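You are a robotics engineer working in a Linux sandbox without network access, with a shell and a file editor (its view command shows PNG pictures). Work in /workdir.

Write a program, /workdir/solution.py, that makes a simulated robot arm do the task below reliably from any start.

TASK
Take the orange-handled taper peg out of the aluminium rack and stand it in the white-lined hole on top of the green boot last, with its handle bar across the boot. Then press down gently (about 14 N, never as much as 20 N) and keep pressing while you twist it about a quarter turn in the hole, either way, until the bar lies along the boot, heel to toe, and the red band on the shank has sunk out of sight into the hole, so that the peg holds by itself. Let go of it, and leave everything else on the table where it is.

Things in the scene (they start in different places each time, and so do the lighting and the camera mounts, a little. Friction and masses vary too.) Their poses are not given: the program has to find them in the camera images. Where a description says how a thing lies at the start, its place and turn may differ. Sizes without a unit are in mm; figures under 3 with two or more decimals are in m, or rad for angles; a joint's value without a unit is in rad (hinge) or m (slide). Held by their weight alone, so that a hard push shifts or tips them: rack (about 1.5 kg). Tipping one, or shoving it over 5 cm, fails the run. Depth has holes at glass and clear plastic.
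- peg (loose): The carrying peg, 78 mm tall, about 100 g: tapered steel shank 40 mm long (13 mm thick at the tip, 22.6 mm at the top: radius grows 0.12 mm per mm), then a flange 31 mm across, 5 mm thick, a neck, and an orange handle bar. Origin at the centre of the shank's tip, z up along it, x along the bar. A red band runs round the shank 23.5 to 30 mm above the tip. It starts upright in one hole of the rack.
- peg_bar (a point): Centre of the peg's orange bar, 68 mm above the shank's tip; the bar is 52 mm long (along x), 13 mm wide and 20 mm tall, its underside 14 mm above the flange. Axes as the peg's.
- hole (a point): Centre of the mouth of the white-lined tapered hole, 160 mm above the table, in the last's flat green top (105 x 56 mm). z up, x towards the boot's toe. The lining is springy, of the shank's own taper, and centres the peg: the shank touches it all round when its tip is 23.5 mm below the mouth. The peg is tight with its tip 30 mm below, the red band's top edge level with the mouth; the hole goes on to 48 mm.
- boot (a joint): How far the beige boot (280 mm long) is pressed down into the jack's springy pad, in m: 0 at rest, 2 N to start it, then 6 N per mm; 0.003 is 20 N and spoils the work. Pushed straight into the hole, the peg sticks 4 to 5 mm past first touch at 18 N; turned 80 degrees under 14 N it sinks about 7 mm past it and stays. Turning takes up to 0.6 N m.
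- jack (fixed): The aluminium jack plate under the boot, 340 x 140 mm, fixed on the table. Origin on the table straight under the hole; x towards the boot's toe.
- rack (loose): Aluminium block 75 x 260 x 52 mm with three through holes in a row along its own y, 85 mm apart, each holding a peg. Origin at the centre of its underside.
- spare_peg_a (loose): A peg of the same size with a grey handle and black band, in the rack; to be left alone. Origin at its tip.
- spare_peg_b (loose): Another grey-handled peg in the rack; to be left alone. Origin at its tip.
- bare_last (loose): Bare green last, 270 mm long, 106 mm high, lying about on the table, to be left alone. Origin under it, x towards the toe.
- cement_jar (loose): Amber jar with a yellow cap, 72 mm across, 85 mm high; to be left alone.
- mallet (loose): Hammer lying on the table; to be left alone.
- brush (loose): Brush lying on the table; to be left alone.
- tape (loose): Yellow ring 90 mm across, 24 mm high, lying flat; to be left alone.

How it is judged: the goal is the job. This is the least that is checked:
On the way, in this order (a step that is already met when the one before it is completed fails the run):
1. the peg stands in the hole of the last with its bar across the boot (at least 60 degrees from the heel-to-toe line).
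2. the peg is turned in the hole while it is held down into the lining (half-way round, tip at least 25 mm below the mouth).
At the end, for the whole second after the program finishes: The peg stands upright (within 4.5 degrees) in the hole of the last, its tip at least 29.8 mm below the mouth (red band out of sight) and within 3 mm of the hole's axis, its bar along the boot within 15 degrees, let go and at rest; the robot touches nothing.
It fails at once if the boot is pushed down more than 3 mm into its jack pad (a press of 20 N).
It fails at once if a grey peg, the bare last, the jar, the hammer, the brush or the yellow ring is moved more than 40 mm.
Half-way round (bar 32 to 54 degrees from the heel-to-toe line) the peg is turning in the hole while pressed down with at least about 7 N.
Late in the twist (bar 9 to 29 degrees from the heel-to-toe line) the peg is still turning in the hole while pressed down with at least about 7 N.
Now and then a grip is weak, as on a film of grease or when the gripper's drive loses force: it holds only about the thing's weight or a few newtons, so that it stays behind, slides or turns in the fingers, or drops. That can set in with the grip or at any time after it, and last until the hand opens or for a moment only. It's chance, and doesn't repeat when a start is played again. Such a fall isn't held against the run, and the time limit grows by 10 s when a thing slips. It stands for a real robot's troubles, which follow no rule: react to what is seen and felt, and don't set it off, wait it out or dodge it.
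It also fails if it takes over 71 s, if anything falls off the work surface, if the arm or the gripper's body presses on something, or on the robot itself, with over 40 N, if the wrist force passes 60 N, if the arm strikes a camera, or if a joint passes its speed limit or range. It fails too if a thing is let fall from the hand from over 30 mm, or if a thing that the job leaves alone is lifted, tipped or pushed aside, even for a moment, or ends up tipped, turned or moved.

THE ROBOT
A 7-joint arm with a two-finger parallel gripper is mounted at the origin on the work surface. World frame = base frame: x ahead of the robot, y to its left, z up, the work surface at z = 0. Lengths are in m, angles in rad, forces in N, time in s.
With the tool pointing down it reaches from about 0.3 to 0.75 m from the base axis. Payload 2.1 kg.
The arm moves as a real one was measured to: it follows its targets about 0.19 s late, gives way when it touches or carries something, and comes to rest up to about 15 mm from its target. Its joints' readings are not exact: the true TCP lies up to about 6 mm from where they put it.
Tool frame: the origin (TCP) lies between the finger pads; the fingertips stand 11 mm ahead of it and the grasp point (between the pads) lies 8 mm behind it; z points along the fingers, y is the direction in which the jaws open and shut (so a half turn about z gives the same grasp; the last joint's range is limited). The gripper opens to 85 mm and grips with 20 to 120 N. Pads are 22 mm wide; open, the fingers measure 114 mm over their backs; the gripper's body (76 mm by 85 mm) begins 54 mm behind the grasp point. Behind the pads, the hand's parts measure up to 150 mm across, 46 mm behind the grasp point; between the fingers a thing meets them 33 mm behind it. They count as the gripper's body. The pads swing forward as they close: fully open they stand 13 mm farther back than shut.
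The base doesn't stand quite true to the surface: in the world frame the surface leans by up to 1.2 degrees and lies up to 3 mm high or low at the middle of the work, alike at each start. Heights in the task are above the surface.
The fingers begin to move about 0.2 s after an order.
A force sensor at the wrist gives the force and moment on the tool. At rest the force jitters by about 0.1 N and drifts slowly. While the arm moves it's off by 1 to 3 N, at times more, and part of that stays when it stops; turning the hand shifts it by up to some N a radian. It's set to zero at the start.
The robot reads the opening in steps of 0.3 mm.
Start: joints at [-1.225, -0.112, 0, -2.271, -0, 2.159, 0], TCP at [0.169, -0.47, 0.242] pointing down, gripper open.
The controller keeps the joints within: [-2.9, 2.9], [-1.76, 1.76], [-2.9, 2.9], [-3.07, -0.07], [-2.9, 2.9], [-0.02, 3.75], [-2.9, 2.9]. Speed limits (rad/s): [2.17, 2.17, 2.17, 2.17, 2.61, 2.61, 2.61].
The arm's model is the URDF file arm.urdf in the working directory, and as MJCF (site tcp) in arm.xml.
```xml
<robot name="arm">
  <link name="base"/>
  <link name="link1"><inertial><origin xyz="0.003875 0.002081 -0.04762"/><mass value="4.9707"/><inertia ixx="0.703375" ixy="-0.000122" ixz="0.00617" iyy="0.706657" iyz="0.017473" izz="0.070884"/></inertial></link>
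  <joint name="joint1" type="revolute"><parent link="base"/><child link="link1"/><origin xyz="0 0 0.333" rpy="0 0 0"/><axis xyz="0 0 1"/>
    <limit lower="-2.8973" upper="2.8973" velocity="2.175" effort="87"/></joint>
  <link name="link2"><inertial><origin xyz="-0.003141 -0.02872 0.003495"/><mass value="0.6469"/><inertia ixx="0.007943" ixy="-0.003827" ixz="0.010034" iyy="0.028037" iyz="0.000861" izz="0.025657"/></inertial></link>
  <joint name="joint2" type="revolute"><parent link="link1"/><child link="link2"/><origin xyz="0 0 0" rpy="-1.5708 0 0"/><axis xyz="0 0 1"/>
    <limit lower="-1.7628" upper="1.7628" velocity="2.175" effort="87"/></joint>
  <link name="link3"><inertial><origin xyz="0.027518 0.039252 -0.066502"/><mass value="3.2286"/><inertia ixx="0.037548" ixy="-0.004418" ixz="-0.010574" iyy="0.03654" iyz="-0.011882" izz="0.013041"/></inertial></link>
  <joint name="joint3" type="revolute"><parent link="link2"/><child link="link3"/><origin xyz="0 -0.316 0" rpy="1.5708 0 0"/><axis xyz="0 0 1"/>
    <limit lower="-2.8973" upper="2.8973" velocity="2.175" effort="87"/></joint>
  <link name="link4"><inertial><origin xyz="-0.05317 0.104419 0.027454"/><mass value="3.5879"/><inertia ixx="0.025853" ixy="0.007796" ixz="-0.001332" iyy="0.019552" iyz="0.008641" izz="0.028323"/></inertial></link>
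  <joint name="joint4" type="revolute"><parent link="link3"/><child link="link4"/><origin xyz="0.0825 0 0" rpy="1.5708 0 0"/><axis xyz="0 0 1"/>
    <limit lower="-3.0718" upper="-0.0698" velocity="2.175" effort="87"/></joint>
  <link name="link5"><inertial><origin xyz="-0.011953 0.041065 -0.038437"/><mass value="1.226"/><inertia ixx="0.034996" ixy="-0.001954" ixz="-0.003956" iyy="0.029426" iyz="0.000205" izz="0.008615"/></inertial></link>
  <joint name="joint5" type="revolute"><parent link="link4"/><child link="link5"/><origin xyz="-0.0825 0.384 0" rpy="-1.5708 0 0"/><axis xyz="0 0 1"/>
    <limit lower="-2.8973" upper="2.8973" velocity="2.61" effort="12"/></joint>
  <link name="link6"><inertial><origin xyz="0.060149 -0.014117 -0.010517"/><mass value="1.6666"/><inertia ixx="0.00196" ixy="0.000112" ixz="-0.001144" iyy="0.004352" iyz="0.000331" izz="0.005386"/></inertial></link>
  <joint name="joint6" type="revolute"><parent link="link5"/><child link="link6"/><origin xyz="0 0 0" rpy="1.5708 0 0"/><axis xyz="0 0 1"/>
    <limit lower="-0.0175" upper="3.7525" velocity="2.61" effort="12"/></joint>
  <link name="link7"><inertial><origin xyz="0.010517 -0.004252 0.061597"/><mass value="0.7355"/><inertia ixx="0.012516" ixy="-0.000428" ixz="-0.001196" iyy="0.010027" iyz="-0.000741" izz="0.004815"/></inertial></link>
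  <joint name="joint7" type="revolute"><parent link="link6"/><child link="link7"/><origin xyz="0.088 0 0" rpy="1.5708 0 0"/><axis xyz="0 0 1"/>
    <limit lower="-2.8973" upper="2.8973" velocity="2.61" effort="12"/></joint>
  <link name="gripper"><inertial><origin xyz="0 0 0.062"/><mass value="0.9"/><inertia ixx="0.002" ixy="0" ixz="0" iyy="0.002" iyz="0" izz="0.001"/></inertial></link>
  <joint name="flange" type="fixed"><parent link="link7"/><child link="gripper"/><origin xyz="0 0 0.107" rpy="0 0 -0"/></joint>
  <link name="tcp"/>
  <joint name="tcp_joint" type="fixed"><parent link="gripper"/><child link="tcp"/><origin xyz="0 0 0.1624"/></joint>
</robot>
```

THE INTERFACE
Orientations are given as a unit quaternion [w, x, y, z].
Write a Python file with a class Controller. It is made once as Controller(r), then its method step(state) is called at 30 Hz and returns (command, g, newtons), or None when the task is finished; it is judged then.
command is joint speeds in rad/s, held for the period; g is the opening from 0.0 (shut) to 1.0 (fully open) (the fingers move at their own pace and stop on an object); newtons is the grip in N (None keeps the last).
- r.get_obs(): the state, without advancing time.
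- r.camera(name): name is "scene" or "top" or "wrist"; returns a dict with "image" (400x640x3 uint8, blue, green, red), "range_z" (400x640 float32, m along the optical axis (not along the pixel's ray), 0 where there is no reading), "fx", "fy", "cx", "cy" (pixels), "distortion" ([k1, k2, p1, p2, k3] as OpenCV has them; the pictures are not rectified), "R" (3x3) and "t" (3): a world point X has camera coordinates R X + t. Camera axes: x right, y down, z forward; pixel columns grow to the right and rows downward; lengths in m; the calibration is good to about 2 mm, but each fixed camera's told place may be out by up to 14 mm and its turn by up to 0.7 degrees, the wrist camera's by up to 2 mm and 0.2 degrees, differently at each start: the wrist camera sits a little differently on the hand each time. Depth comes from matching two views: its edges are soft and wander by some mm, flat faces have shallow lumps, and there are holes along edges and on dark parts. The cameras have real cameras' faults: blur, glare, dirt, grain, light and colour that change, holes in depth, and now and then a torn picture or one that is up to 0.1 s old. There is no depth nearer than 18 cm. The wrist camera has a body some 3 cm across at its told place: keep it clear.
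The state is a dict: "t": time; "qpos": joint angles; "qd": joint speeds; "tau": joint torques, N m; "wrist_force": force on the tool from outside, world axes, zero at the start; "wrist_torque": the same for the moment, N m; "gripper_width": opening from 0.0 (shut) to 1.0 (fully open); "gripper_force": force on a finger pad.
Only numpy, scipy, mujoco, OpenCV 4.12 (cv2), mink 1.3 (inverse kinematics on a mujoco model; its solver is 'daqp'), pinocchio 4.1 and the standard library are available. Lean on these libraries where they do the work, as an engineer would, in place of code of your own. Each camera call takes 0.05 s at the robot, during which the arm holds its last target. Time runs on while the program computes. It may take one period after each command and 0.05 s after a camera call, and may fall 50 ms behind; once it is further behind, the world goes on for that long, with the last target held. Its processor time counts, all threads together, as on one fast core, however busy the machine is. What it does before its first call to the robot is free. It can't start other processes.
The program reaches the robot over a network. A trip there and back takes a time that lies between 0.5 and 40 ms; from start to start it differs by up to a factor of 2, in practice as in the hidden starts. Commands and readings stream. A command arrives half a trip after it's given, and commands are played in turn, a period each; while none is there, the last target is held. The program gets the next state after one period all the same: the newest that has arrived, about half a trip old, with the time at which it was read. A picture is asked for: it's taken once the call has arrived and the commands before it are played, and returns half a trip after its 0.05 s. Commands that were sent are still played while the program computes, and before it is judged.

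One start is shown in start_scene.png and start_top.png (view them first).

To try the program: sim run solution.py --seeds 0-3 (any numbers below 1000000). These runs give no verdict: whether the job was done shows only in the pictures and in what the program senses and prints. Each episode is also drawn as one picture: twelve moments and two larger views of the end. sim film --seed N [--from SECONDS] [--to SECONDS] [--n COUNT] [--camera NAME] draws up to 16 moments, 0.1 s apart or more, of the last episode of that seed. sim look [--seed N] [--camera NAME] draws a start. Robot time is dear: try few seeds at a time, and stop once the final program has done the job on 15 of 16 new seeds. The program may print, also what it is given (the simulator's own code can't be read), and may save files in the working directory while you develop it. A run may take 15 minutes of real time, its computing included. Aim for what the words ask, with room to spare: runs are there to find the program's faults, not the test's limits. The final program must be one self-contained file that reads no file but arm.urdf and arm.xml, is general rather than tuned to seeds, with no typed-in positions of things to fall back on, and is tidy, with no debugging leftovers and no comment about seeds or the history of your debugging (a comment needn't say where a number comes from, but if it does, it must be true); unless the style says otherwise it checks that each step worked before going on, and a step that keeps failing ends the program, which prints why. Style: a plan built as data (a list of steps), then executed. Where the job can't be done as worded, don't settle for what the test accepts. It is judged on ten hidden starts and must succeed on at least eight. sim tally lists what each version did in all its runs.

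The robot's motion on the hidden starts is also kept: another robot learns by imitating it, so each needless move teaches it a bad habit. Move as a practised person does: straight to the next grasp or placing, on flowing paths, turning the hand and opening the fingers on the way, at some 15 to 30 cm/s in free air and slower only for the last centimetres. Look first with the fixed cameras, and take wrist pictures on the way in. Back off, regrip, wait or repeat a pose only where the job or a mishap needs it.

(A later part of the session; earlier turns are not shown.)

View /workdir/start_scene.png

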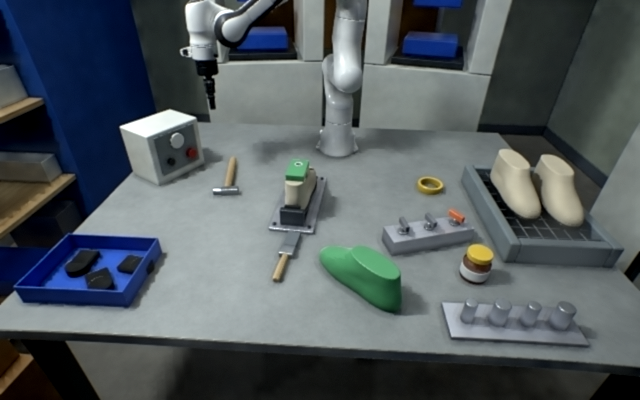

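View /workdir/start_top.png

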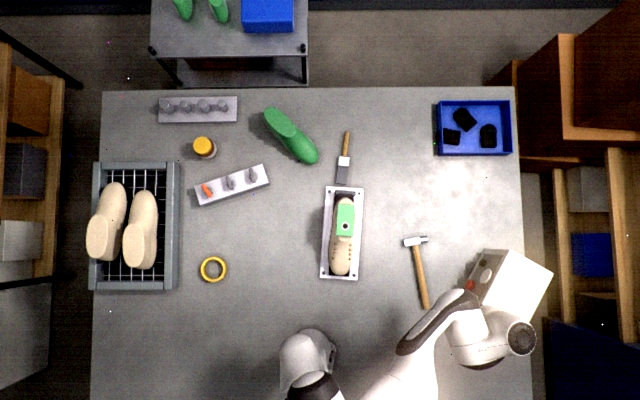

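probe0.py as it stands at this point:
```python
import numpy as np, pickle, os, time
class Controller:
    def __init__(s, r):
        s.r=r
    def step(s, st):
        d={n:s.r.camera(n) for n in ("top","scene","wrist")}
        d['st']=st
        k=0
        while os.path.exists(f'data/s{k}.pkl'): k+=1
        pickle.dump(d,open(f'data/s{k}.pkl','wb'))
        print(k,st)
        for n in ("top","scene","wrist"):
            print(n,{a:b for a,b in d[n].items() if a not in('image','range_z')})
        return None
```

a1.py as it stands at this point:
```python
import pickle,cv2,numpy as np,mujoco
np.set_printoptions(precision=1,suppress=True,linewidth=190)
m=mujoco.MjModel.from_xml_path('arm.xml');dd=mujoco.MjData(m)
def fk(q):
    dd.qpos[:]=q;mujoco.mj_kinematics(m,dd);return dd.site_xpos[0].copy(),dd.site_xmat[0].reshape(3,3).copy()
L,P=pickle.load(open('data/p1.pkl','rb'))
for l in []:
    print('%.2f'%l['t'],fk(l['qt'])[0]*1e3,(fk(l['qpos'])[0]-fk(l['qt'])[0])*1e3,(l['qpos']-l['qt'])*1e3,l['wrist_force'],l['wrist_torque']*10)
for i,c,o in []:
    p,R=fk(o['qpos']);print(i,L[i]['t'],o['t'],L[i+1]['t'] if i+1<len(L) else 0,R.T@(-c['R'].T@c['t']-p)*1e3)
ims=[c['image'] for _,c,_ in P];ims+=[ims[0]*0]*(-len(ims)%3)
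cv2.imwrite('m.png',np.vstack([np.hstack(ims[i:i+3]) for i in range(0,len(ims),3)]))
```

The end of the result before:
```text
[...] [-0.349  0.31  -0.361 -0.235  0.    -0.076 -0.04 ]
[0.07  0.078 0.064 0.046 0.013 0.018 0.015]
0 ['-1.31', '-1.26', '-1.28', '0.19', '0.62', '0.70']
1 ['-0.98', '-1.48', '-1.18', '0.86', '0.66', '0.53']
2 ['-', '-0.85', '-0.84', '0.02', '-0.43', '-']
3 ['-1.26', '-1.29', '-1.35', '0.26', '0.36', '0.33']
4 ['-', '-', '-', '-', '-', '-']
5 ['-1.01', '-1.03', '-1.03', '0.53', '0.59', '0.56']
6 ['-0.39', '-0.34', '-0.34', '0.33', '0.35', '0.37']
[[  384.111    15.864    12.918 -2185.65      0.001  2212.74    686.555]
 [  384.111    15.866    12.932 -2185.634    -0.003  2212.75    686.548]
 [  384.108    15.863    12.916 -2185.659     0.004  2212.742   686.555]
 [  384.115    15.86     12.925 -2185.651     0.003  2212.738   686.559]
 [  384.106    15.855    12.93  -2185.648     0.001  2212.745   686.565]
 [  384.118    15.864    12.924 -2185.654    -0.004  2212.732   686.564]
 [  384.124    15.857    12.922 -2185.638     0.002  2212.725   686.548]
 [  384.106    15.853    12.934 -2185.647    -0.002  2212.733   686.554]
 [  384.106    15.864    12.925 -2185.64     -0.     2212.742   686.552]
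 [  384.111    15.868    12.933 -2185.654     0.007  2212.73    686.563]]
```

```bash
cd /workdir; cat > a4.py <<'E'
exec(open('a1.py').read())
np.set_printoptions(precision=2)
def rays(c):
    K=np.array([[c['fx'],0,c['cx']],[0,c['fy'],c['cy']],[0,0,1]])
    u,v=np.meshgrid(np.arange(640.),np.arange(400.))
    return np.dstack([cv2.undistortPoints(np.dstack([u,v]).reshape(-1,1,2),K,c['distortion']).reshape(400,640,2),np.ones((400,640))])
ry=rays(P[0][1]);out=[]
for k,(i,c,o) in enumerate(P):
    X=(ry*c['range_z'][...,None]-c['t'])@c['R'];ok=c['range_z']>0;C=-c['R'].T@c['t']
    t=ok&(abs(X[...,2])<.012)
    for it in range(4):
        A=np.c_[X[t][:,:2]-[.5,0],np.ones(t.sum())];pl=np.linalg.lstsq(A,X[t][:,2],rcond=None)[0]
        H=X[...,2]-(X[...,0]-.5)*pl[0]-X[...,1]*pl[1]-pl[2];t=ok&(abs(H)<.003)
    f=c['image'].astype(int);g=(f[...,1]-np.maximum(f[...,0],f[...,2])>25);gg=g&ok&(H>.14)
    o_=(f[...,2]-f[...,0]>90)&(f[...,2]-f[...,1]>50)&ok&(H>.05)&(X[...,1]>0)&(X[...,0]<.56);rk=ok&(abs(H-.052)<.006)&(X[...,1]>.15)
    s='%d %s sd %.2f'%(k,pl*1e3,H[t].std()*1e3)
    if o_.sum()>50:s+=' bar %s H %s rack %.1f'%(X[o_].mean(0)*1e3,np.percentile(H[o_],[30,50,80])*1e3,np.median(H[rk])*1e3)
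    if gg.sum()>1000:
        z=np.median(X[gg][:,2]);s+=' top %.1f H %.1f'%(z*1e3,np.median(H[gg])*1e3)
        cs,h=cv2.findContours(g.astype('u1'),cv2.RETR_CCOMP,cv2.CHAIN_APPROX_NONE)
        for cc,hh in zip(cs,h[0]):
            if hh[3]>=0 and len(cc)>60:
                d=ry[cc[:,0,1],cc[:,0,0]]@c['R'];p=C+d*((z-C[2])/d[:,2])[:,None];e=cv2.fitEllipse((p[:,:2]*1e3).astype('f4'));s+=' hole %s %s'%(np.array(e[0]),np.array(e[1]))
    print(s)
    if k in(6,7,12,13): out.append(cv2.applyColorMap(np.clip((H-(.16 if k>10 else .07))/(.01 if k>10 else .05)*255+128,0,255).astype('u1')*ok,cv2.COLORMAP_TURBO))
z=[cv2.resize(P[7][1]['image'][170:295,230:430],(640,400),interpolation=cv2.INTER_CUBIC),cv2.resize(P[13][1]['image'][180:305,230:430],(640,400),interpolation=cv2.INTER_CUBIC)]
cv2.imwrite('m.png',np.vstack([np.hstack(out[:2]),np.hstack(out[2:]),np.hstack(z)]))
E
python a4.py
```

View /workdir/m.png

```text
0 [-14.98  -5.06  -2.66] sd 0.83
1 [-11.58  -7.01  -0.53] sd 0.82 top 158.2 H 156.7
2 [-5.94 -8.61  2.75] sd 0.81
3 [ 0.53 -7.94  6.23] sd 0.81
4 [ 4.83 -5.58  8.42] sd 0.81 bar [492.33 203.13  95.98] H [88.54 89.47 90.35] rack 52.1
5 [ 6.86 -4.1   9.4 ] sd 0.80 bar [494.11 202.79  97.93] H [89.27 89.86 90.55] rack 52.2
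6 [ 7.92 -3.    9.89] sd 0.80 bar [495.56 202.72  97.77] H [88.82 89.52 90.32] rack 52.1
7 [ 7.31 -0.95  9.59] sd 0.72 bar [494.24 205.84  99.03] H [89.49 89.93 90.56] rack 52.2
8 [-0.35 -7.68  6.22] sd 0.87
9 [-3.4  -7.63  4.86] sd 0.88 top 166.6 H 160.0 hole [ 498.46 -232.81] [26.33 27.61] hole [638.53  13.46] [ 4.39 20.59]
10 [-5.74 -7.11  3.85] sd 0.88 top 165.8 H 160.3 hole [ 495.59 -233.13] [26.08 26.92]
11 [-6.99 -6.76  3.34] sd 0.88 top 165.3 H 160.4 hole [ 494.2  -233.54] [26.32 26.89]
12 [-7.51 -6.35  3.16] sd 0.88 top 165.0 H 160.4 hole [ 493.55 -233.66] [26.4  26.54]
13 [-6.88 -4.95  3.63] sd 0.80 top 165.0 H 160.4
14 [-2.71 -8.21  2.91] sd 0.79 top 165.2 H 160.4 hole [ 496.17 -229.54] [25.8  26.19]
15 [-2.59 -8.34  2.91] sd 0.80 top 165.2 H 160.4 hole [ 496.19 -229.48] [25.81 26.18]
```

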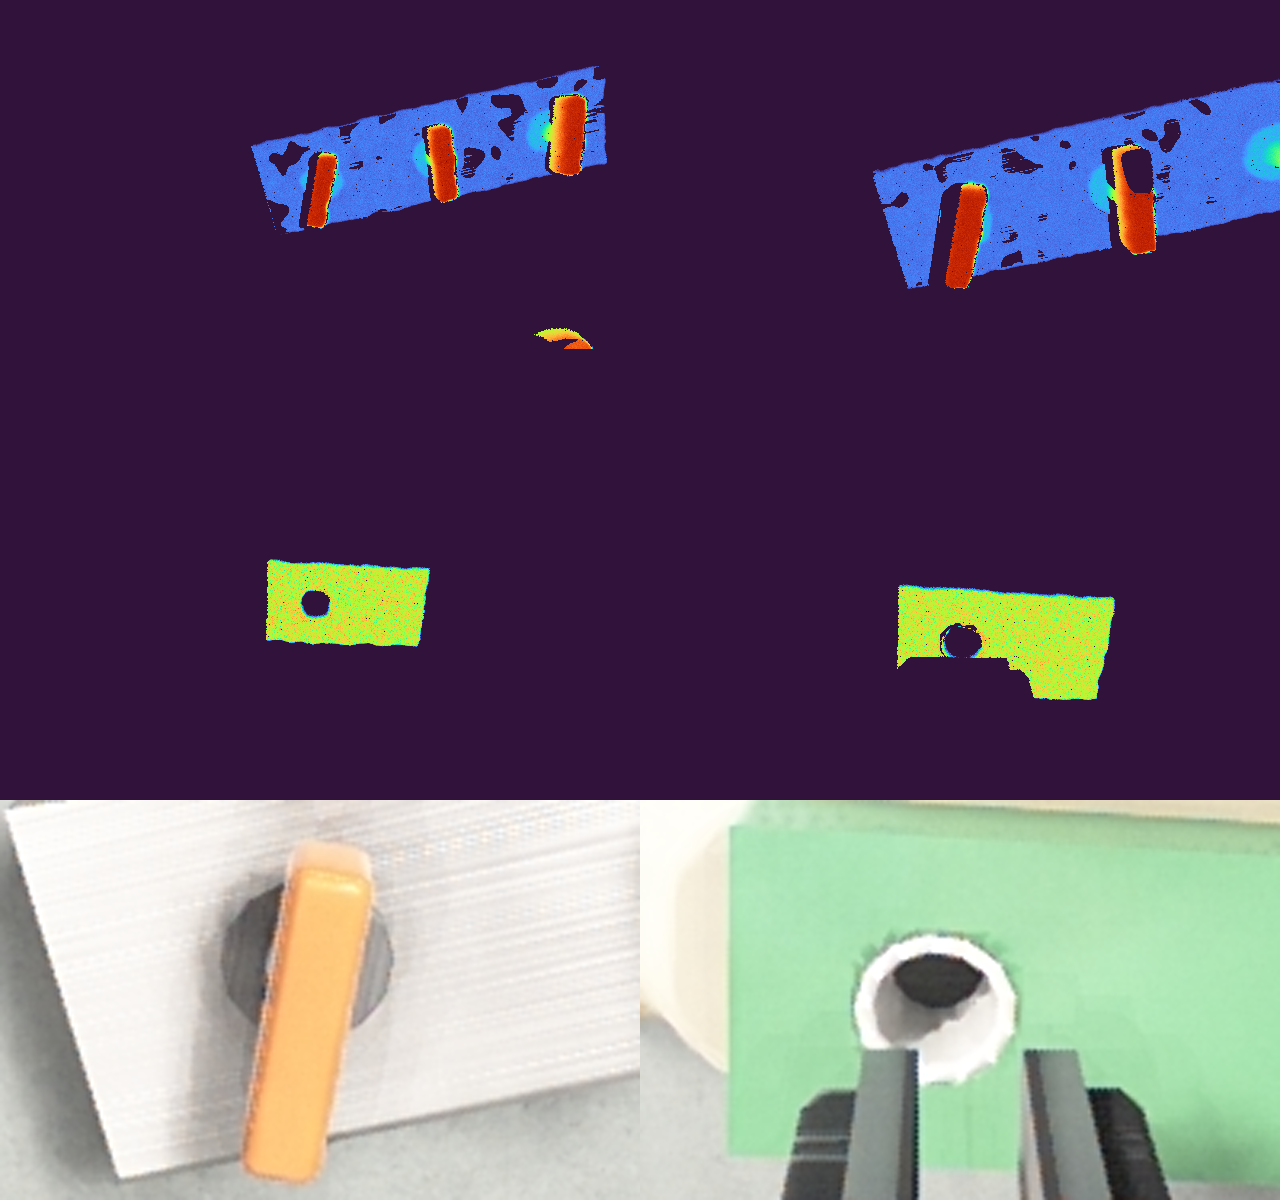

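```bash
cd /workdir; cat > part_arm.py <<'E'
"""Stand the orange taper peg in the boot last and twist it tight under a gentle press."""
from collections import Counter, deque, namedtuple

import cv2
import mink
import mujoco
import numpy as np
from scipy.optimize import least_squares
from scipy.spatial.transform import Rotation

cv2.setNumThreads(1)

DT = 1 / 30
UP = np.array([0.0, 0.0, 1.0])


def wrap(angle, period=np.pi):
    """The equivalent of an angle that lies nearest to zero."""
    return (angle + period / 2) % period - period / 2


def unit(vector):
    return vector / np.linalg.norm(vector)


def heading(vector):
    return np.arctan2(vector[1], vector[0])


def turn(vector):
    """Rotation matrix of a rotation vector."""
    return Rotation.from_rotvec(vector).as_matrix()


def upright(yaw, up):
    """Axes with z along `up`, turned about it by `yaw`."""
    return turn(lean(up)) @ turn(yaw * UP)


def lean(up):
    """Rotation vector that takes the vertical to `up`."""
    return np.cross(UP, up) / np.sinc(np.arccos(np.clip(up[2], -1, 1)) / np.pi)


# ---------------------------------------------------------------- motion

FLIP = np.diag([1.0, -1.0, -1.0])


def tool_axes(pose):
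    """Tool axes of a pose (x, y, z, yaw, lean about x, lean about y); no lean points down."""
    return turn([pose[4], pose[5], 0.0]) @ turn(pose[3] * UP) @ FLIP


def tool_pose(position, axes, near_yaw):
    """The pose of given tool axes, with its yaw unwrapped to lie near `near_yaw`."""
    tilt = lean(-axes[:, 2])
    yaw = heading(turn(-tilt) @ axes[:, 0])
    return np.r_[position, near_yaw + wrap(yaw - near_yaw, 2 * np.pi), tilt[:2]]


class Stroke:
    """A change of pose with smooth speed ramps. Strokes add up, so overlapping ones blend."""

    def __init__(self, change, duration, delay, ramp):
        self.change, self.duration, self.time = change, duration, -delay
        self.ramp = min(ramp, duration / 2)

    def share(self):
        def ramped(t):
            t = max(t, 0.0)
            if t >= self.ramp:
                return t - self.ramp / 2
            return (t - self.ramp / np.pi * np.sin(np.pi * t / self.ramp)) / 2

        cruise = self.duration - self.ramp
        return (ramped(self.time) - ramped(self.time - cruise)) / cruise

    def advance(self):
        before = self.share()
        self.time += DT
        return (self.share() - before) * self.change


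class Arm:
    """Follows strokes with the soft arm, making up for its lag, friction and give."""

    # The arm's own impedance and joint friction, fitted to recorded motion.
    JOINT_STIFFNESS = np.diag([40.0, 30, 50, 25, 35, 25, 10])
    JOINT_DAMPING = np.diag([4.0, 6, 5, 5, 3, 2, 1])
    FLANGE_STIFFNESS = np.diag([400.0, 400, 400, 15, 15, 15])
    FLANGE_DAMPING = np.diag([37.0, 37, 37, 2, 2, 2])
    FRICTION = np.array([0.95, 0.95, 0.45, 0.8, 0.6, 0.8, 0.35])
    FRICTION_BIAS = np.array([0.0, -0.5, 0.0, -0.25, 0.0, -0.15, 0.0])
    DELAY = 3           # periods from a command to its reading
    MAX_SPEED = 1.6     # rad/s

    def __init__(self):
        self.model = mujoco.MjModel.from_xml_path("arm.xml")
        self.data = mujoco.MjData(self.model)
        self.flange = self.model.body("gripper").id
        self.ik = mink.Configuration(self.model)
        self.tool_task = mink.FrameTask("tcp", "site", position_cost=1.0, orientation_cost=0.5)
        self.elbow_task = mink.PostureTask(self.model, cost=[0, 0, 0.02, 0, 0, 0, 0])
        self.elbow_task.set_target(np.zeros(7))
        self.limits = [mink.ConfigurationLimit(self.model, min_distance_from_limits=0.08)]
        self.strokes = []
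        self.target = None
        self.push = np.zeros(3)       # force to exert at the TCP
        self.yielding = False         # in contact: only the last joint's position is corrected
        self.trim = np.zeros(7)
        self.assist = np.zeros(7)
        self.speed = np.zeros(7)

    def sense(self, state):
        self.q = np.array(state["qpos"])
        self.data.qpos[:] = self.q
        mujoco.mj_forward(self.model, self.data)
        self.position = self.data.site_xpos[0].copy()
        self.axes = self.data.site_xmat[0].reshape(3, 3).copy()
        if self.target is None:
            self.target = self.q.copy()
            self.ik.update(self.q)
            self.pose = tool_pose(self.position, self.axes, self.q[0] - self.q[6])
            self.goal = self.pose.copy()
            self.history = deque([self.q] * self.DELAY, maxlen=self.DELAY)

    def actual_pose(self):
        return tool_pose(self.position, self.axes, self.pose[3])

    def shift(self, change, duration, delay=0.0, ramp=0.7):
        change = np.r_[change, np.zeros(6 - len(change))]
        self.strokes.append(Stroke(change, duration, delay, ramp))
        self.goal = self.goal + change

    def move(self, goal, duration, delay=0.0, ramp=0.7):
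        self.shift(goal - self.goal, duration, delay, ramp)

    def time_left(self):
        return max((s.duration - s.time for s in self.strokes), default=0.0)

    def halt(self, duration=0.3):
        """Drop all strokes and run out to rest."""
        velocity = sum((s.advance() for s in self.strokes), np.zeros(6)) / DT
        self.strokes, self.goal = [], self.pose.copy()
        run_out = Stroke(velocity * duration, 2 * duration, -duration, duration)
        self.strokes.append(run_out)
        self.goal += run_out.change / 2

    def command(self):
        """Joint speeds for the next period."""
        for stroke in self.strokes:
            self.pose = self.pose + stroke.advance()
        self.strokes = [s for s in self.strokes if s.time < s.duration]
        self.tool_task.set_target(mink.SE3.from_rotation_and_translation(
            mink.SO3.from_matrix(tool_axes(self.pose)), self.pose[:3]))
        for _ in range(2):
            self.ik.integrate_inplace(mink.solve_ik(
                self.ik, [self.tool_task, self.elbow_task], DT, "daqp", 1e-6, limits=self.limits), DT)
        wanted = self.ik.q
        speed = (wanted - self.history[-1]) / DT
        error = self.history[0] - self.q
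        self.history.append(wanted)
        self.speed += 0.6 * (speed - self.speed)

        flange, tcp = np.zeros((6, 7)), np.zeros((3, 7))
        mujoco.mj_jacBody(self.model, self.data, flange[:3], flange[3:], self.flange)
        mujoco.mj_jacSite(self.model, self.data, tcp, None, 0)
        stiffness = self.JOINT_STIFFNESS + flange.T @ self.FLANGE_STIFFNESS @ flange
        damping = self.JOINT_DAMPING + flange.T @ self.FLANGE_DAMPING @ flange

        corrected = np.r_[np.zeros(6), 1.0] if self.yielding else np.ones(7)
        calm = 1 / (1 + (np.linalg.norm(flange[:3] @ speed) / 0.08) ** 2)
        self.trim += corrected * calm * KI * DT * (stiffness @ np.clip(error, -0.01, 0.01))
        self.trim = np.clip(self.trim, -self.FRICTION, self.FRICTION)
        assist = FA * self.FRICTION * np.tanh(speed / V0 + corrected * error / E0) + self.FRICTION_BIAS
        self.assist += AL * (assist - self.assist)

        torque = damping @ self.speed + self.assist + self.trim + tcp.T @ self.push
        target = np.clip(wanted + np.linalg.solve(stiffness, torque), *(self.model.jnt_range.T + [[0.03], [-0.03]]))
        command = (target - self.target) / DT
        command /= max(1.0, np.abs(command).max() / self.MAX_SPEED)
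        self.target = self.target + command * DT
        return command
E
cat > off.py <<'E'
exec(open('part_arm.py').read())
np.set_printoptions(precision=2,suppress=True,linewidth=170)
class Plant:
    def __init__(s,rng,q):
        s.m=mujoco.MjModel.from_xml_path('arm.xml');s.m.opt.gravity[:]=0;s.m.opt.timestep=1/900;s.d=mujoco.MjData(s.m);s.d.qpos[:]=q
        s.m.dof_frictionloss[:]=Arm.FRICTION*rng.uniform(.75,1.3,7);s.m.dof_solimp[:,:2]=.9999;s.m.opt.noslip_iterations=3
        s.b=Arm.FRICTION_BIAS+rng.normal(0,.15,7)*Arm.FRICTION;s.t=deque([q.copy()]*50,maxlen=50);s.qt=q.copy();mujoco.mj_forward(s.m,s.d)
    def run(s,v,n=30):
        J=np.zeros((6,7))
        for i in range(n):
            s.qt=s.qt+v/900;s.t.append(s.qt)
            mujoco.mj_jacBody(s.m,s.d,J[:3],J[3:],8)
            s.d.qfrc_applied[:]=(Arm.JOINT_STIFFNESS+J.T@Arm.FLANGE_STIFFNESS@J)@(s.t[0]-s.d.qpos)-(Arm.JOINT_DAMPING+J.T@Arm.FLANGE_DAMPING@J)@s.d.qvel-s.b
            mujoco.mj_step(s.m,s.d)
def trial(seed,pr=False):
    rng=np.random.default_rng(seed);P=Plant(rng,np.array([-.2,0,0,-2.2,0,2.2,.5]));a=Arm();a.sense({'qpos':P.d.qpos})
    a.move(np.r_[rng.uniform(.42,.63),-.25,.27,-1.5,0,0]+[0,0,0,0,.01,0],2.0);a.shift([0,0,-.03],1.,1.3);a.shift(rng.normal(0,.002,2),.5,1.9);a.shift([0,0,-.04],1.3,2.3)
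    H=[];E=[];C=[]
    for k in range(135):
        a.sense({'qpos':P.d.qpos});H.append(a.pose.copy());
        tip=a.position+a.axes[:,2]*.06;h=H[max(0,k-2)];E.append((tip-h[:3]-tool_axes(h)[:,2]*.06)*1e3)
        if k in(45,57,66):P.run(np.zeros(7),55)
        c=a.command();C.append(c);P.run(c)
        if pr and k%4==0:print(k,E[-1],c)
    E=np.array(E);C=np.array(C);l=np.linalg.norm(E[:,:2],axis=1)
    return l[78],l[85:100].max(),l[-1],abs(E[-15:,2]).max(),np.abs(np.diff(C[75:],axis=0)).mean()*100,abs(C[-12:]).mean()*100
if __name__=='__main__':
  for KI,FA,V0,E0,AL in [(1,0,.02,.003,.3),(3,0,.02,.003,.3),(1.5,.7,.02,.003,.3),(1.5,.7,.02,.0015,.3),(3,.7,.02,.003,.3),(1.5,.9,.02,.003,.3),(1.5,.9,.02,.006,.3),(.7,.9,.02,.002,.2),(1.5,.8,.01,.002,.5),(2.5,.8,.03,.005,.3)]:
    r=np.array([trial(s) for s in range(8)]);print(KI,FA,V0,E0,AL,r.mean(0),r.max(0))
E
time python off.py
```

```text
1 0 0.02 0.003 0.3 [3.99 4.62 1.93 0.71 0.14 0.36] [7.56 5.64 3.03 1.17 0.15 0.49]
3 0 0.02 0.003 0.3 [3.79 5.14 0.87 0.75 0.16 0.24] [7.43 7.31 1.17 1.42 0.17 0.57]
1.5 0.7 0.02 0.003 0.3 [1.22 1.31 0.35 0.69 0.23 0.13] [2.88 2.07 0.58 1.57 0.24 0.17]
1.5 0.7 0.02 0.0015 0.3 [1.05 1.   0.36 0.67 0.32 0.14] [2.66 1.87 0.56 1.14 0.4  0.21]
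3 0.7 0.02 0.003 0.3 [0.89 1.13 0.38 1.02 0.3  0.25] [1.74 1.8  0.73 1.74 0.34 0.38]
1.5 0.9 0.02 0.003 0.3 [1.21 0.98 0.32 0.7  0.28 0.13] [1.8  1.34 0.51 1.21 0.35 0.18]
1.5 0.9 0.02 0.006 0.3 [1.11 1.22 0.4  0.68 0.23 0.13] [1.73 1.71 0.58 1.7  0.27 0.17]
0.7 0.9 0.02 0.002 0.2 [1.21 1.16 0.46 0.66 0.28 0.13] [2.49 1.75 1.19 1.36 0.34 0.18]
1.5 0.8 0.01 0.002 0.5 [1.12 1.21 0.3  0.65 0.37 0.12] [1.73 1.74 0.48 1.13 0.4  0.17]
2.5 0.8 0.03 0.005 0.3 [1.32 1.08 0.45 0.83 0.24 0.21] [2.32 1.6  0.74 1.23 0.26 0.25]

real	0m9.465s
user	0m9.953s
sys	0m0.056s
```

```bash
cd /workdir; sed -i 's/calm \* KI \* DT/calm * 2.0 * DT/; s/assist = FA \* /assist = 0.85 * /; s#speed / V0#speed / 0.02#; s#error / E0#error / 0.0025#; s/+= AL \*/+= 0.35 */' part_arm.py
cat > part_vis.py <<'E'


# ---------------------------------------------------------------- vision

PEG_HEIGHT = 0.078
BAR_HEIGHT = 0.068                           # centre of the bar above the tip
BAR_HALF = np.array([0.026, 0.0065, 0.010])
BAR_ROUNDING = 0.002
RACK_HEIGHT = 0.052
RACKED_BAR_TOP = RACK_HEIGHT + PEG_HEIGHT - 0.040   # the flange rests on the rack
LAST_HEIGHT = 0.160
LAST_TOP = (0.105, 0.056)
RING_RADIUS = 0.013

Frame = namedtuple("Frame", "origin axes")


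class View:
    """One picture with its geometry."""

    def __init__(self, shot):
        self.image, self.range = shot["image"], shot["range_z"]
        self.R, self.t = np.array(shot["R"]), np.array(shot["t"])
        self.K = np.array([[shot["fx"], 0, shot["cx"]], [0, shot["fy"], shot["cy"]], [0, 0, 1]])
        self.distortion = np.array(shot["distortion"], float)
        self.centre = -self.R.T @ self.t
        self.blue, self.green, self.red = cv2.split(cv2.GaussianBlur(self.image, (3, 3), 0).astype(np.float32))
        grid = np.zeros(self.range.shape, bool)
        grid[3::6, 3::6] = True
        self.cloud = self.points(grid)
        self.table, self.up = self._fit_table()

    def normalised(self, pixels):
        pixels = np.asarray(pixels, float).reshape(-1, 1, 2)
        return cv2.undistortPoints(pixels, self.K, self.distortion).reshape(-1, 2)

    def rays(self, pixels):
        return np.c_[self.normalised(pixels), np.ones(len(pixels))] @ self.R

    def points(self, mask):
        """World points of the mask's pixels that have depth."""
        rows, cols = np.nonzero(mask & (self.range > 0))
        if not len(rows):
            return np.zeros((0, 3))
        return self.centre + self.rays(np.c_[cols, rows]) * self.range[rows, cols, None]

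    def _fit_table(self):
        points = self.cloud[(np.abs(self.cloud[:, 2]) < 0.04) & (np.linalg.norm(self.cloud[:, :2], axis=1) < 1.0)]
        if len(points) < 200:
            return np.zeros(3), UP
        basis = np.c_[points[:, :2], np.ones(len(points))]
        plane = np.array([0, 0, np.median(points[:, 2])])
        for _ in range(5):
            misfit = np.abs(points[:, 2] - basis @ plane)
            near = misfit <= 2.5 * np.median(misfit)
            plane = np.linalg.lstsq(basis[near], points[near, 2], rcond=None)[0]
        return plane[2] * UP, unit(np.r_[-plane[:2], 1.0])

    def height(self, points):
        return (points - self.table) @ self.up

    def at_height(self, pixels, height):
        """Where the pixels' rays meet the plane at this height above the table."""
        rays = self.rays(pixels)
        return self.centre + rays * ((height - self.height(self.centre)) / (rays @ self.up))[:, None]

    def rectify(self, channel, frame, step, size):
        """Resample a picture on the frame's x-y plane, `step` metres to a pixel, origin in the middle."""
        x, y = frame.axes[:, 0] * step, frame.axes[:, 1] * step
        corner = frame.origin - (x + y) * (size // 2)
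        to_camera = np.c_[self.R @ x, self.R @ y, self.R @ corner + self.t]
        maps = cv2.initUndistortRectifyMap(
            self.K, self.distortion, np.linalg.inv(to_camera), np.eye(3), (size, size), cv2.CV_32FC1)
        return cv2.remap(channel, *maps, cv2.INTER_LINEAR)

    def greenness(self):
        return self.green - (self.red + self.blue) / 2

    def orange_mask(self):
        warmth = self.red - self.blue
        return (warmth > 25) & (self.red - self.green > np.maximum(12, 0.28 * warmth))


def blobs(mask, least):
    """Masks of the connected parts with at least so many pixels, largest first."""
    count, labels, stats, _ = cv2.connectedComponentsWithStats(mask.astype(np.uint8))
    areas = stats[:, cv2.CC_STAT_AREA]
    return (labels == k for k in sorted(range(1, count), key=lambda k: -areas[k]) if areas[k] >= least)


def pixels_of(mask):
    return cv2.findNonZero(mask.astype(np.uint8)).reshape(-1, 2)


def rectangle(points):
    """Centre, length, width and direction of the smallest rectangle round points in a plane."""
    corners = cv2.boxPoints(cv2.minAreaRect(np.float32(points[:, :2] * 1000))) / 1000
    short, long = sorted((corners[1] - corners[0], corners[2] - corners[1]), key=np.linalg.norm)
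    return corners.mean(0), np.linalg.norm(long), np.linalg.norm(short), heading(long)


def in_reach(point):
    return 0.25 < np.hypot(*point[:2]) < 0.82 and point[0] > 0.1


def spot_last(view):
    """Rough frame of the hole from a fixed camera, or None."""
    for blob in blobs((view.greenness() > 15) & (view.green > np.maximum(view.red, view.blue) + 6), 100):
        points = view.points(blob)
        if len(points) < 30 or abs(np.median(view.height(points)) - LAST_HEIGHT) > 0.025:
            continue
        pixels = pixels_of(blob)
        outline = view.at_height(pixels, LAST_HEIGHT)
        _, length, _, yaw = rectangle(outline)
        if in_reach(outline[0]) and 0.08 < length < 0.16:
            rough = Frame(outline.mean(0), upright(yaw, view.up))
            return Frame(ring_guess(view, rough, 0.04)[0], rough.axes)
    return None


def ring_guess(view, frame, radius):
    """The best match, within `radius` of the frame's origin, of a pale disc in a green surround."""
    step, half = 0.001, 21
    reach = int(radius / step)
    picture = view.rectify(view.greenness(), frame, step, 2 * (reach + half) + 1)
    distance = np.hypot(*np.mgrid[-half:half + 1, -half:half + 1]) * step
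    disc, surround = distance < RING_RADIUS - step, (distance > RING_RADIUS + step) & (distance < half * step)
    pattern = np.float32(surround / surround.sum() - disc / disc.sum())
    _, contrast, _, place = cv2.minMaxLoc(cv2.matchTemplate(picture, pattern, cv2.TM_CCORR))
    return frame.origin + frame.axes[:, :2] @ (np.array(place) - reach) * step, contrast


def measure_hole(view, rough):
    """Frame of the hole from a wrist picture, or None."""
    cloud = view.cloud[np.linalg.norm((view.cloud - rough.origin)[:, :2], axis=1) < 0.09]
    heights = view.height(cloud)
    heights = heights[np.abs(heights - LAST_HEIGHT) < 0.006]
    level = np.median(heights) if len(heights) > 40 else LAST_HEIGHT
    yaw = heading(rough.axes[:, 0])
    frame = Frame(rough.origin + view.up * (level - view.height(rough.origin)), upright(yaw, view.up))
    centre, contrast = ring_guess(view, frame, 0.04)
    if contrast < 5:
        return None

    step, size = 0.0005, 361
    middle = (size // 2, size // 2)
    picture = view.rectify(view.greenness(), Frame(centre, frame.axes), step, size)
    spokes, inner, outer = 90, int(0.009 / step), int(0.018 / step)
    polar = cv2.warpPolar(picture, (outer, spokes), middle, outer, cv2.INTER_LINEAR)[:, inner:]
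    rise = np.maximum(np.diff(polar, axis=1), 0)
    near_peak = np.abs(np.arange(rise.shape[1]) - rise.argmax(1)[:, None]) <= 2
    rise = rise * near_peak + 1e-6
    radii = (inner + 0.5 + rise @ np.arange(rise.shape[1]) / rise.sum(1)) * step
    angles = np.arange(spokes) * 2 * np.pi / spokes
    seen = (rise.sum(1) > 0.4 * contrast) & (polar[:, -1] > 0.6 * contrast)
    edge = (radii * np.array([np.cos(angles), np.sin(angles)])).T[seen]
    if len(edge) < 0.4 * spokes:
        return None
    fit = least_squares(
        lambda p: np.r_[np.linalg.norm(edge * 1000 - p[:2], axis=1) - p[2], p[2] - RING_RADIUS * 1000],
        [0, 0, RING_RADIUS * 1000], loss="cauchy", f_scale=0.3, max_nfev=15)
    if (np.abs(fit.fun) < 0.6).sum() < 0.4 * spokes or abs(fit.fun[-1]) > 1.2:
        return None

    green = cv2.morphologyEx(np.uint8(picture > 0.5 * np.median(polar[seen, -1])), cv2.MORPH_OPEN, np.ones((5, 5)))
    _, length, width, skew = rectangle(pixels_of(next(blobs(green, 1))) * step)
    if np.allclose((length, width), LAST_TOP, atol=0.014) and abs(wrap(skew)) < 0.25:
        yaw += wrap(skew)
    return Frame(centre + frame.axes[:, :2] @ fit.x[:2] / 1000, upright(yaw, view.up))


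def spot_racked_peg(view):
    """Rough frame of the peg in the rack from a fixed camera, or None."""
    best, best_score = None, 0.0
    for blob in blobs(view.orange_mask(), 10):
        pixels = pixels_of(blob)
        if len(pixels) > 400:
            continue
        outline = view.at_height(pixels, RACKED_BAR_TOP - 0.005)
        centre = outline.mean(0)
        if not in_reach(centre):
            continue
        _, length, width, _ = rectangle(outline)
        around = view.height(view.cloud[np.linalg.norm((view.cloud - centre)[:, :2], axis=1) < 0.045])
        if not (0.025 < length < 0.09 and width < 0.04 and len(around)):
            continue
        on_rack = np.mean(np.abs(around - RACK_HEIGHT - 0.005) < 0.02)
        score = on_rack * (view.red - view.green)[blob].sum()
        if on_rack > 0.25 and score > best_score:
            direction = np.linalg.svd((outline - centre)[:, :2], full_matrices=False)[2][0]
            tip = centre - view.up * (PEG_HEIGHT - 0.005)
            best, best_score = Frame(tip, upright(heading(direction), view.up)), score
    return best


def bar_blob(view, peg, radius):
    """Mask of the orange bar, looked for within `radius` of where the peg's frame puts it, or None."""
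    offset = peg.origin + peg.axes[:, 2] * BAR_HEIGHT - view.centre
    for blob in blobs(view.orange_mask(), 250):
        ray = unit(view.rays(pixels_of(blob).mean(0, keepdims=True))[0])
        if np.linalg.norm(np.cross(ray, offset)) < radius:
            warmth = view.red - view.blue
            nearby = cv2.dilate(np.uint8(blob), np.ones((5, 5))) > 0
            return next(blobs(nearby & (warmth > 0.5 * np.median(warmth[blob])), 100), None)
    return None


def fit_bar(view, blob, peg, freedom):
    """Fit the peg's frame to the bar's outline. Returns the frame and the misfit in pixels.

    `freedom` is the expected error of `peg` along and about its own axes. Glare can bleach the
    bar's sides, so any outline between that of the top face and that of the whole bar fits.
    """
    angles = np.linspace(0, 2 * np.pi, 48, endpoint=False)
    directions = np.array([np.cos(angles), np.sin(angles)]) * view.K[0, 0]
    hull = cv2.convexHull(pixels_of(blob))
    seen = (view.normalised(hull) @ directions).max(0)
    corners = np.array([[x, y, z] for z in (1, -1) for x in (1, -1) for y in (1, -1)]) * (BAR_HALF - BAR_ROUNDING)
    centre = peg.origin + peg.axes[:, 2] * BAR_HEIGHT

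    def moved(p):
        return centre + peg.axes @ (p[:3] * freedom[:3]), peg.axes @ turn(p[3:6] * freedom[3:])

    def misfit(p):
        middle, axes = moved(p)
        local = (middle + corners @ axes.T) @ view.R.T + view.t
        reach = (local[:, :2] @ directions + BAR_ROUNDING * view.K[0, 0]) / local[:, 2:] + p[6]
        return seen - np.clip(seen, reach[:4].max(0), reach.max(0))

    fit = least_squares(lambda p: np.r_[misfit(p), p], np.zeros(7), loss="soft_l1", max_nfev=15, ftol=1e-4)
    middle, axes = moved(fit.x)
    return Frame(middle - axes[:, 2] * BAR_HEIGHT, axes), np.abs(misfit(fit.x)).mean()


def measure_standing_peg(view, rough):
    """Frame of the upright peg from a wrist picture, or None."""
    blob = bar_blob(view, rough, 0.05)
    if blob is None:
        return None
    heights = view.height(view.points(cv2.erode(np.uint8(blob), np.ones((7, 7))) > 0))
    top = view.height(rough.origin) + PEG_HEIGHT
    if len(heights) > 60:
        top = np.median(heights[heights > np.percentile(heights, 80) - 0.003])
    outline = view.at_height(pixels_of(blob)[::5], top - 0.004)
    yaw = heading(rough.axes[:, 0])
    yaw += wrap(rectangle(outline)[3] - yaw)
    guess = Frame(outline.mean(0) - view.up * (PEG_HEIGHT - 0.004), upright(yaw, view.up))
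    peg, misfit = fit_bar(view, blob, guess, np.array([0.005, 0.005, 1e-5, 1e-4, 1e-4, 0.1]))
    return peg if misfit < 1.0 else None
E
cat > t1.py <<'E'
exec(open('part_arm.py').read()+open('part_vis.py').read())
import pickle,time
np.set_printoptions(precision=1,suppress=True,linewidth=170)
def f(x): return None if x is None else (x.origin*1e3,round(float(np.degrees(wrap(heading(x.axes[:,0])))),1))
for k in range(8):
    d=pickle.load(open(f'data/s{k}.pkl','rb'))
    for n in('top','scene'):
        t=time.process_time();v=View(d[n]);a,b=spot_last(v),spot_racked_peg(v);print(k,n,f(a),f(b),'%.3f'%(time.process_time()-t))
        if k==0 and n=='top':A,B=a,b
L,P=pickle.load(open('data/p1.pkl','rb'))
for k,(i,c,o) in enumerate(P):
    t=time.process_time();v=View(c);t1=time.process_time();a=measure_hole(v,A);t2=time.process_time();b=measure_standing_peg(v,B);print(k,f(a),f(b),'%.3f %.3f %.3f'%(t1-t,t2-t1,time.process_time()-t2))
E
OMP_NUM_THREADS=1 python t1.py
```

```text
0 top (array([ 499.9, -225.1,  159.8]), -22.2) (array([500.2, 206.7,  17.4]), -27.8) 0.016
0 scene (array([358.9, 556.5, 187.8]), 5.1) (array([483. , 209.6,  32. ]), -22.7) 0.013
1 top (array([ 403.9, -288.3,  148.1]), 9.8) (array([414.8, 338.1,  12.7]), -22.5) 0.015
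1 scene (array([423.4, 751.5, 169.5]), -7.0) (array([429.5, 323.3,  15. ]), -30.7) 0.010
2 top (array([ 430.9, -162.9,  166.7]), -18.2) (array([614. , 239.1,  24.2]), -59.3) 0.016
2 scene None (array([604.4, 248.2,  15. ]), -43.5) 0.010
3 top (array([ 426.8, -181.3,  163.6]), 1.3) (array([572.8, 180.1,  15.9]), -17.1) 0.014
3 scene (array([ 459. , -206.9,  154.7]), 5.0) (array([581.5, 190.6,   9.1]), -17.0) 0.011
4 top (array([ 486.5, -243.9,  147.5]), 21.2) (array([654.8,  56.2,   2.5]), -22.2) 0.013
4 scene (array([ 486.7, -253.9,  172.6]), 21.7) (array([648.8,  50.1,  25.3]), -18.5) 0.010
5 top (array([ 606.6, -260.3,  151. ]), -13.7) (array([410.6, 153.6,   8.7]), 2.4) 0.013
5 scene (array([ 612.3, -268.6,  164.9]), -12.5) (array([410.8, 146.8,  20.6]), -2.5) 0.010
6 top (array([ 450.3, -247.9,  159.4]), -5.4) (array([461.3, 365.6,  14. ]), -9.3) 0.020
6 scene (array([ 467.6, -245. ,  163.8]), -3.2) (array([471.2, 364.5,  24.2]), -12.3) 0.011
7 top (array([ 473.9, -283.8,  154.6]), -20.1) (array([485. , 120.6,  10.8]), -20.4) 0.014
7 scene (array([ 463. , -267.8,  166.3]), -22.4) (array([484. , 132.6,  23.3]), -16.3) 0.011
0 None None 0.013 0.001 0.002
1 None None 0.003 0.002 0.002
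2 None None 0.003 0.002 0.001
3 None None 0.004 0.001 0.001
4 None (array([493.7, 203.9,  19.1]), -27.4) 0.004 0.001 0.010
5 None (array([495.2, 203.7,  20.5]), -26.9) 0.009 0.001 0.007
6 None (array([495.8, 203.9,  21.3]), -26.1) 0.003 0.001 0.006
7 None (array([495.1, 206.1,  21.4]), -26.1) 0.003 0.001 0.006
8 None None 0.003 0.002 0.001
9 (array([ 498.3, -232.3,  166.9]), -21.2) None 0.003 0.007 0.002
10 (array([ 495.6, -233. ,  165.9]), -21.2) None 0.005 0.007 0.001
11 (array([ 494.3, -233.5,  165.4]), -21.5) None 0.003 0.006 0.001
12 (array([ 493.5, -233.5,  165.1]), -21.4) None 0.003 0.007 0.002
13 (array([ 494.4, -232.3,  165.2]), -21.2) None 0.003 0.007 0.002
14 (array([ 496.1, -229.5,  165.2]), -21.5) None 0.004 0.006 0.001
15 (array([ 496.1, -229.5,  165.3]), -21.3) None 0.003 0.006 0.001
```

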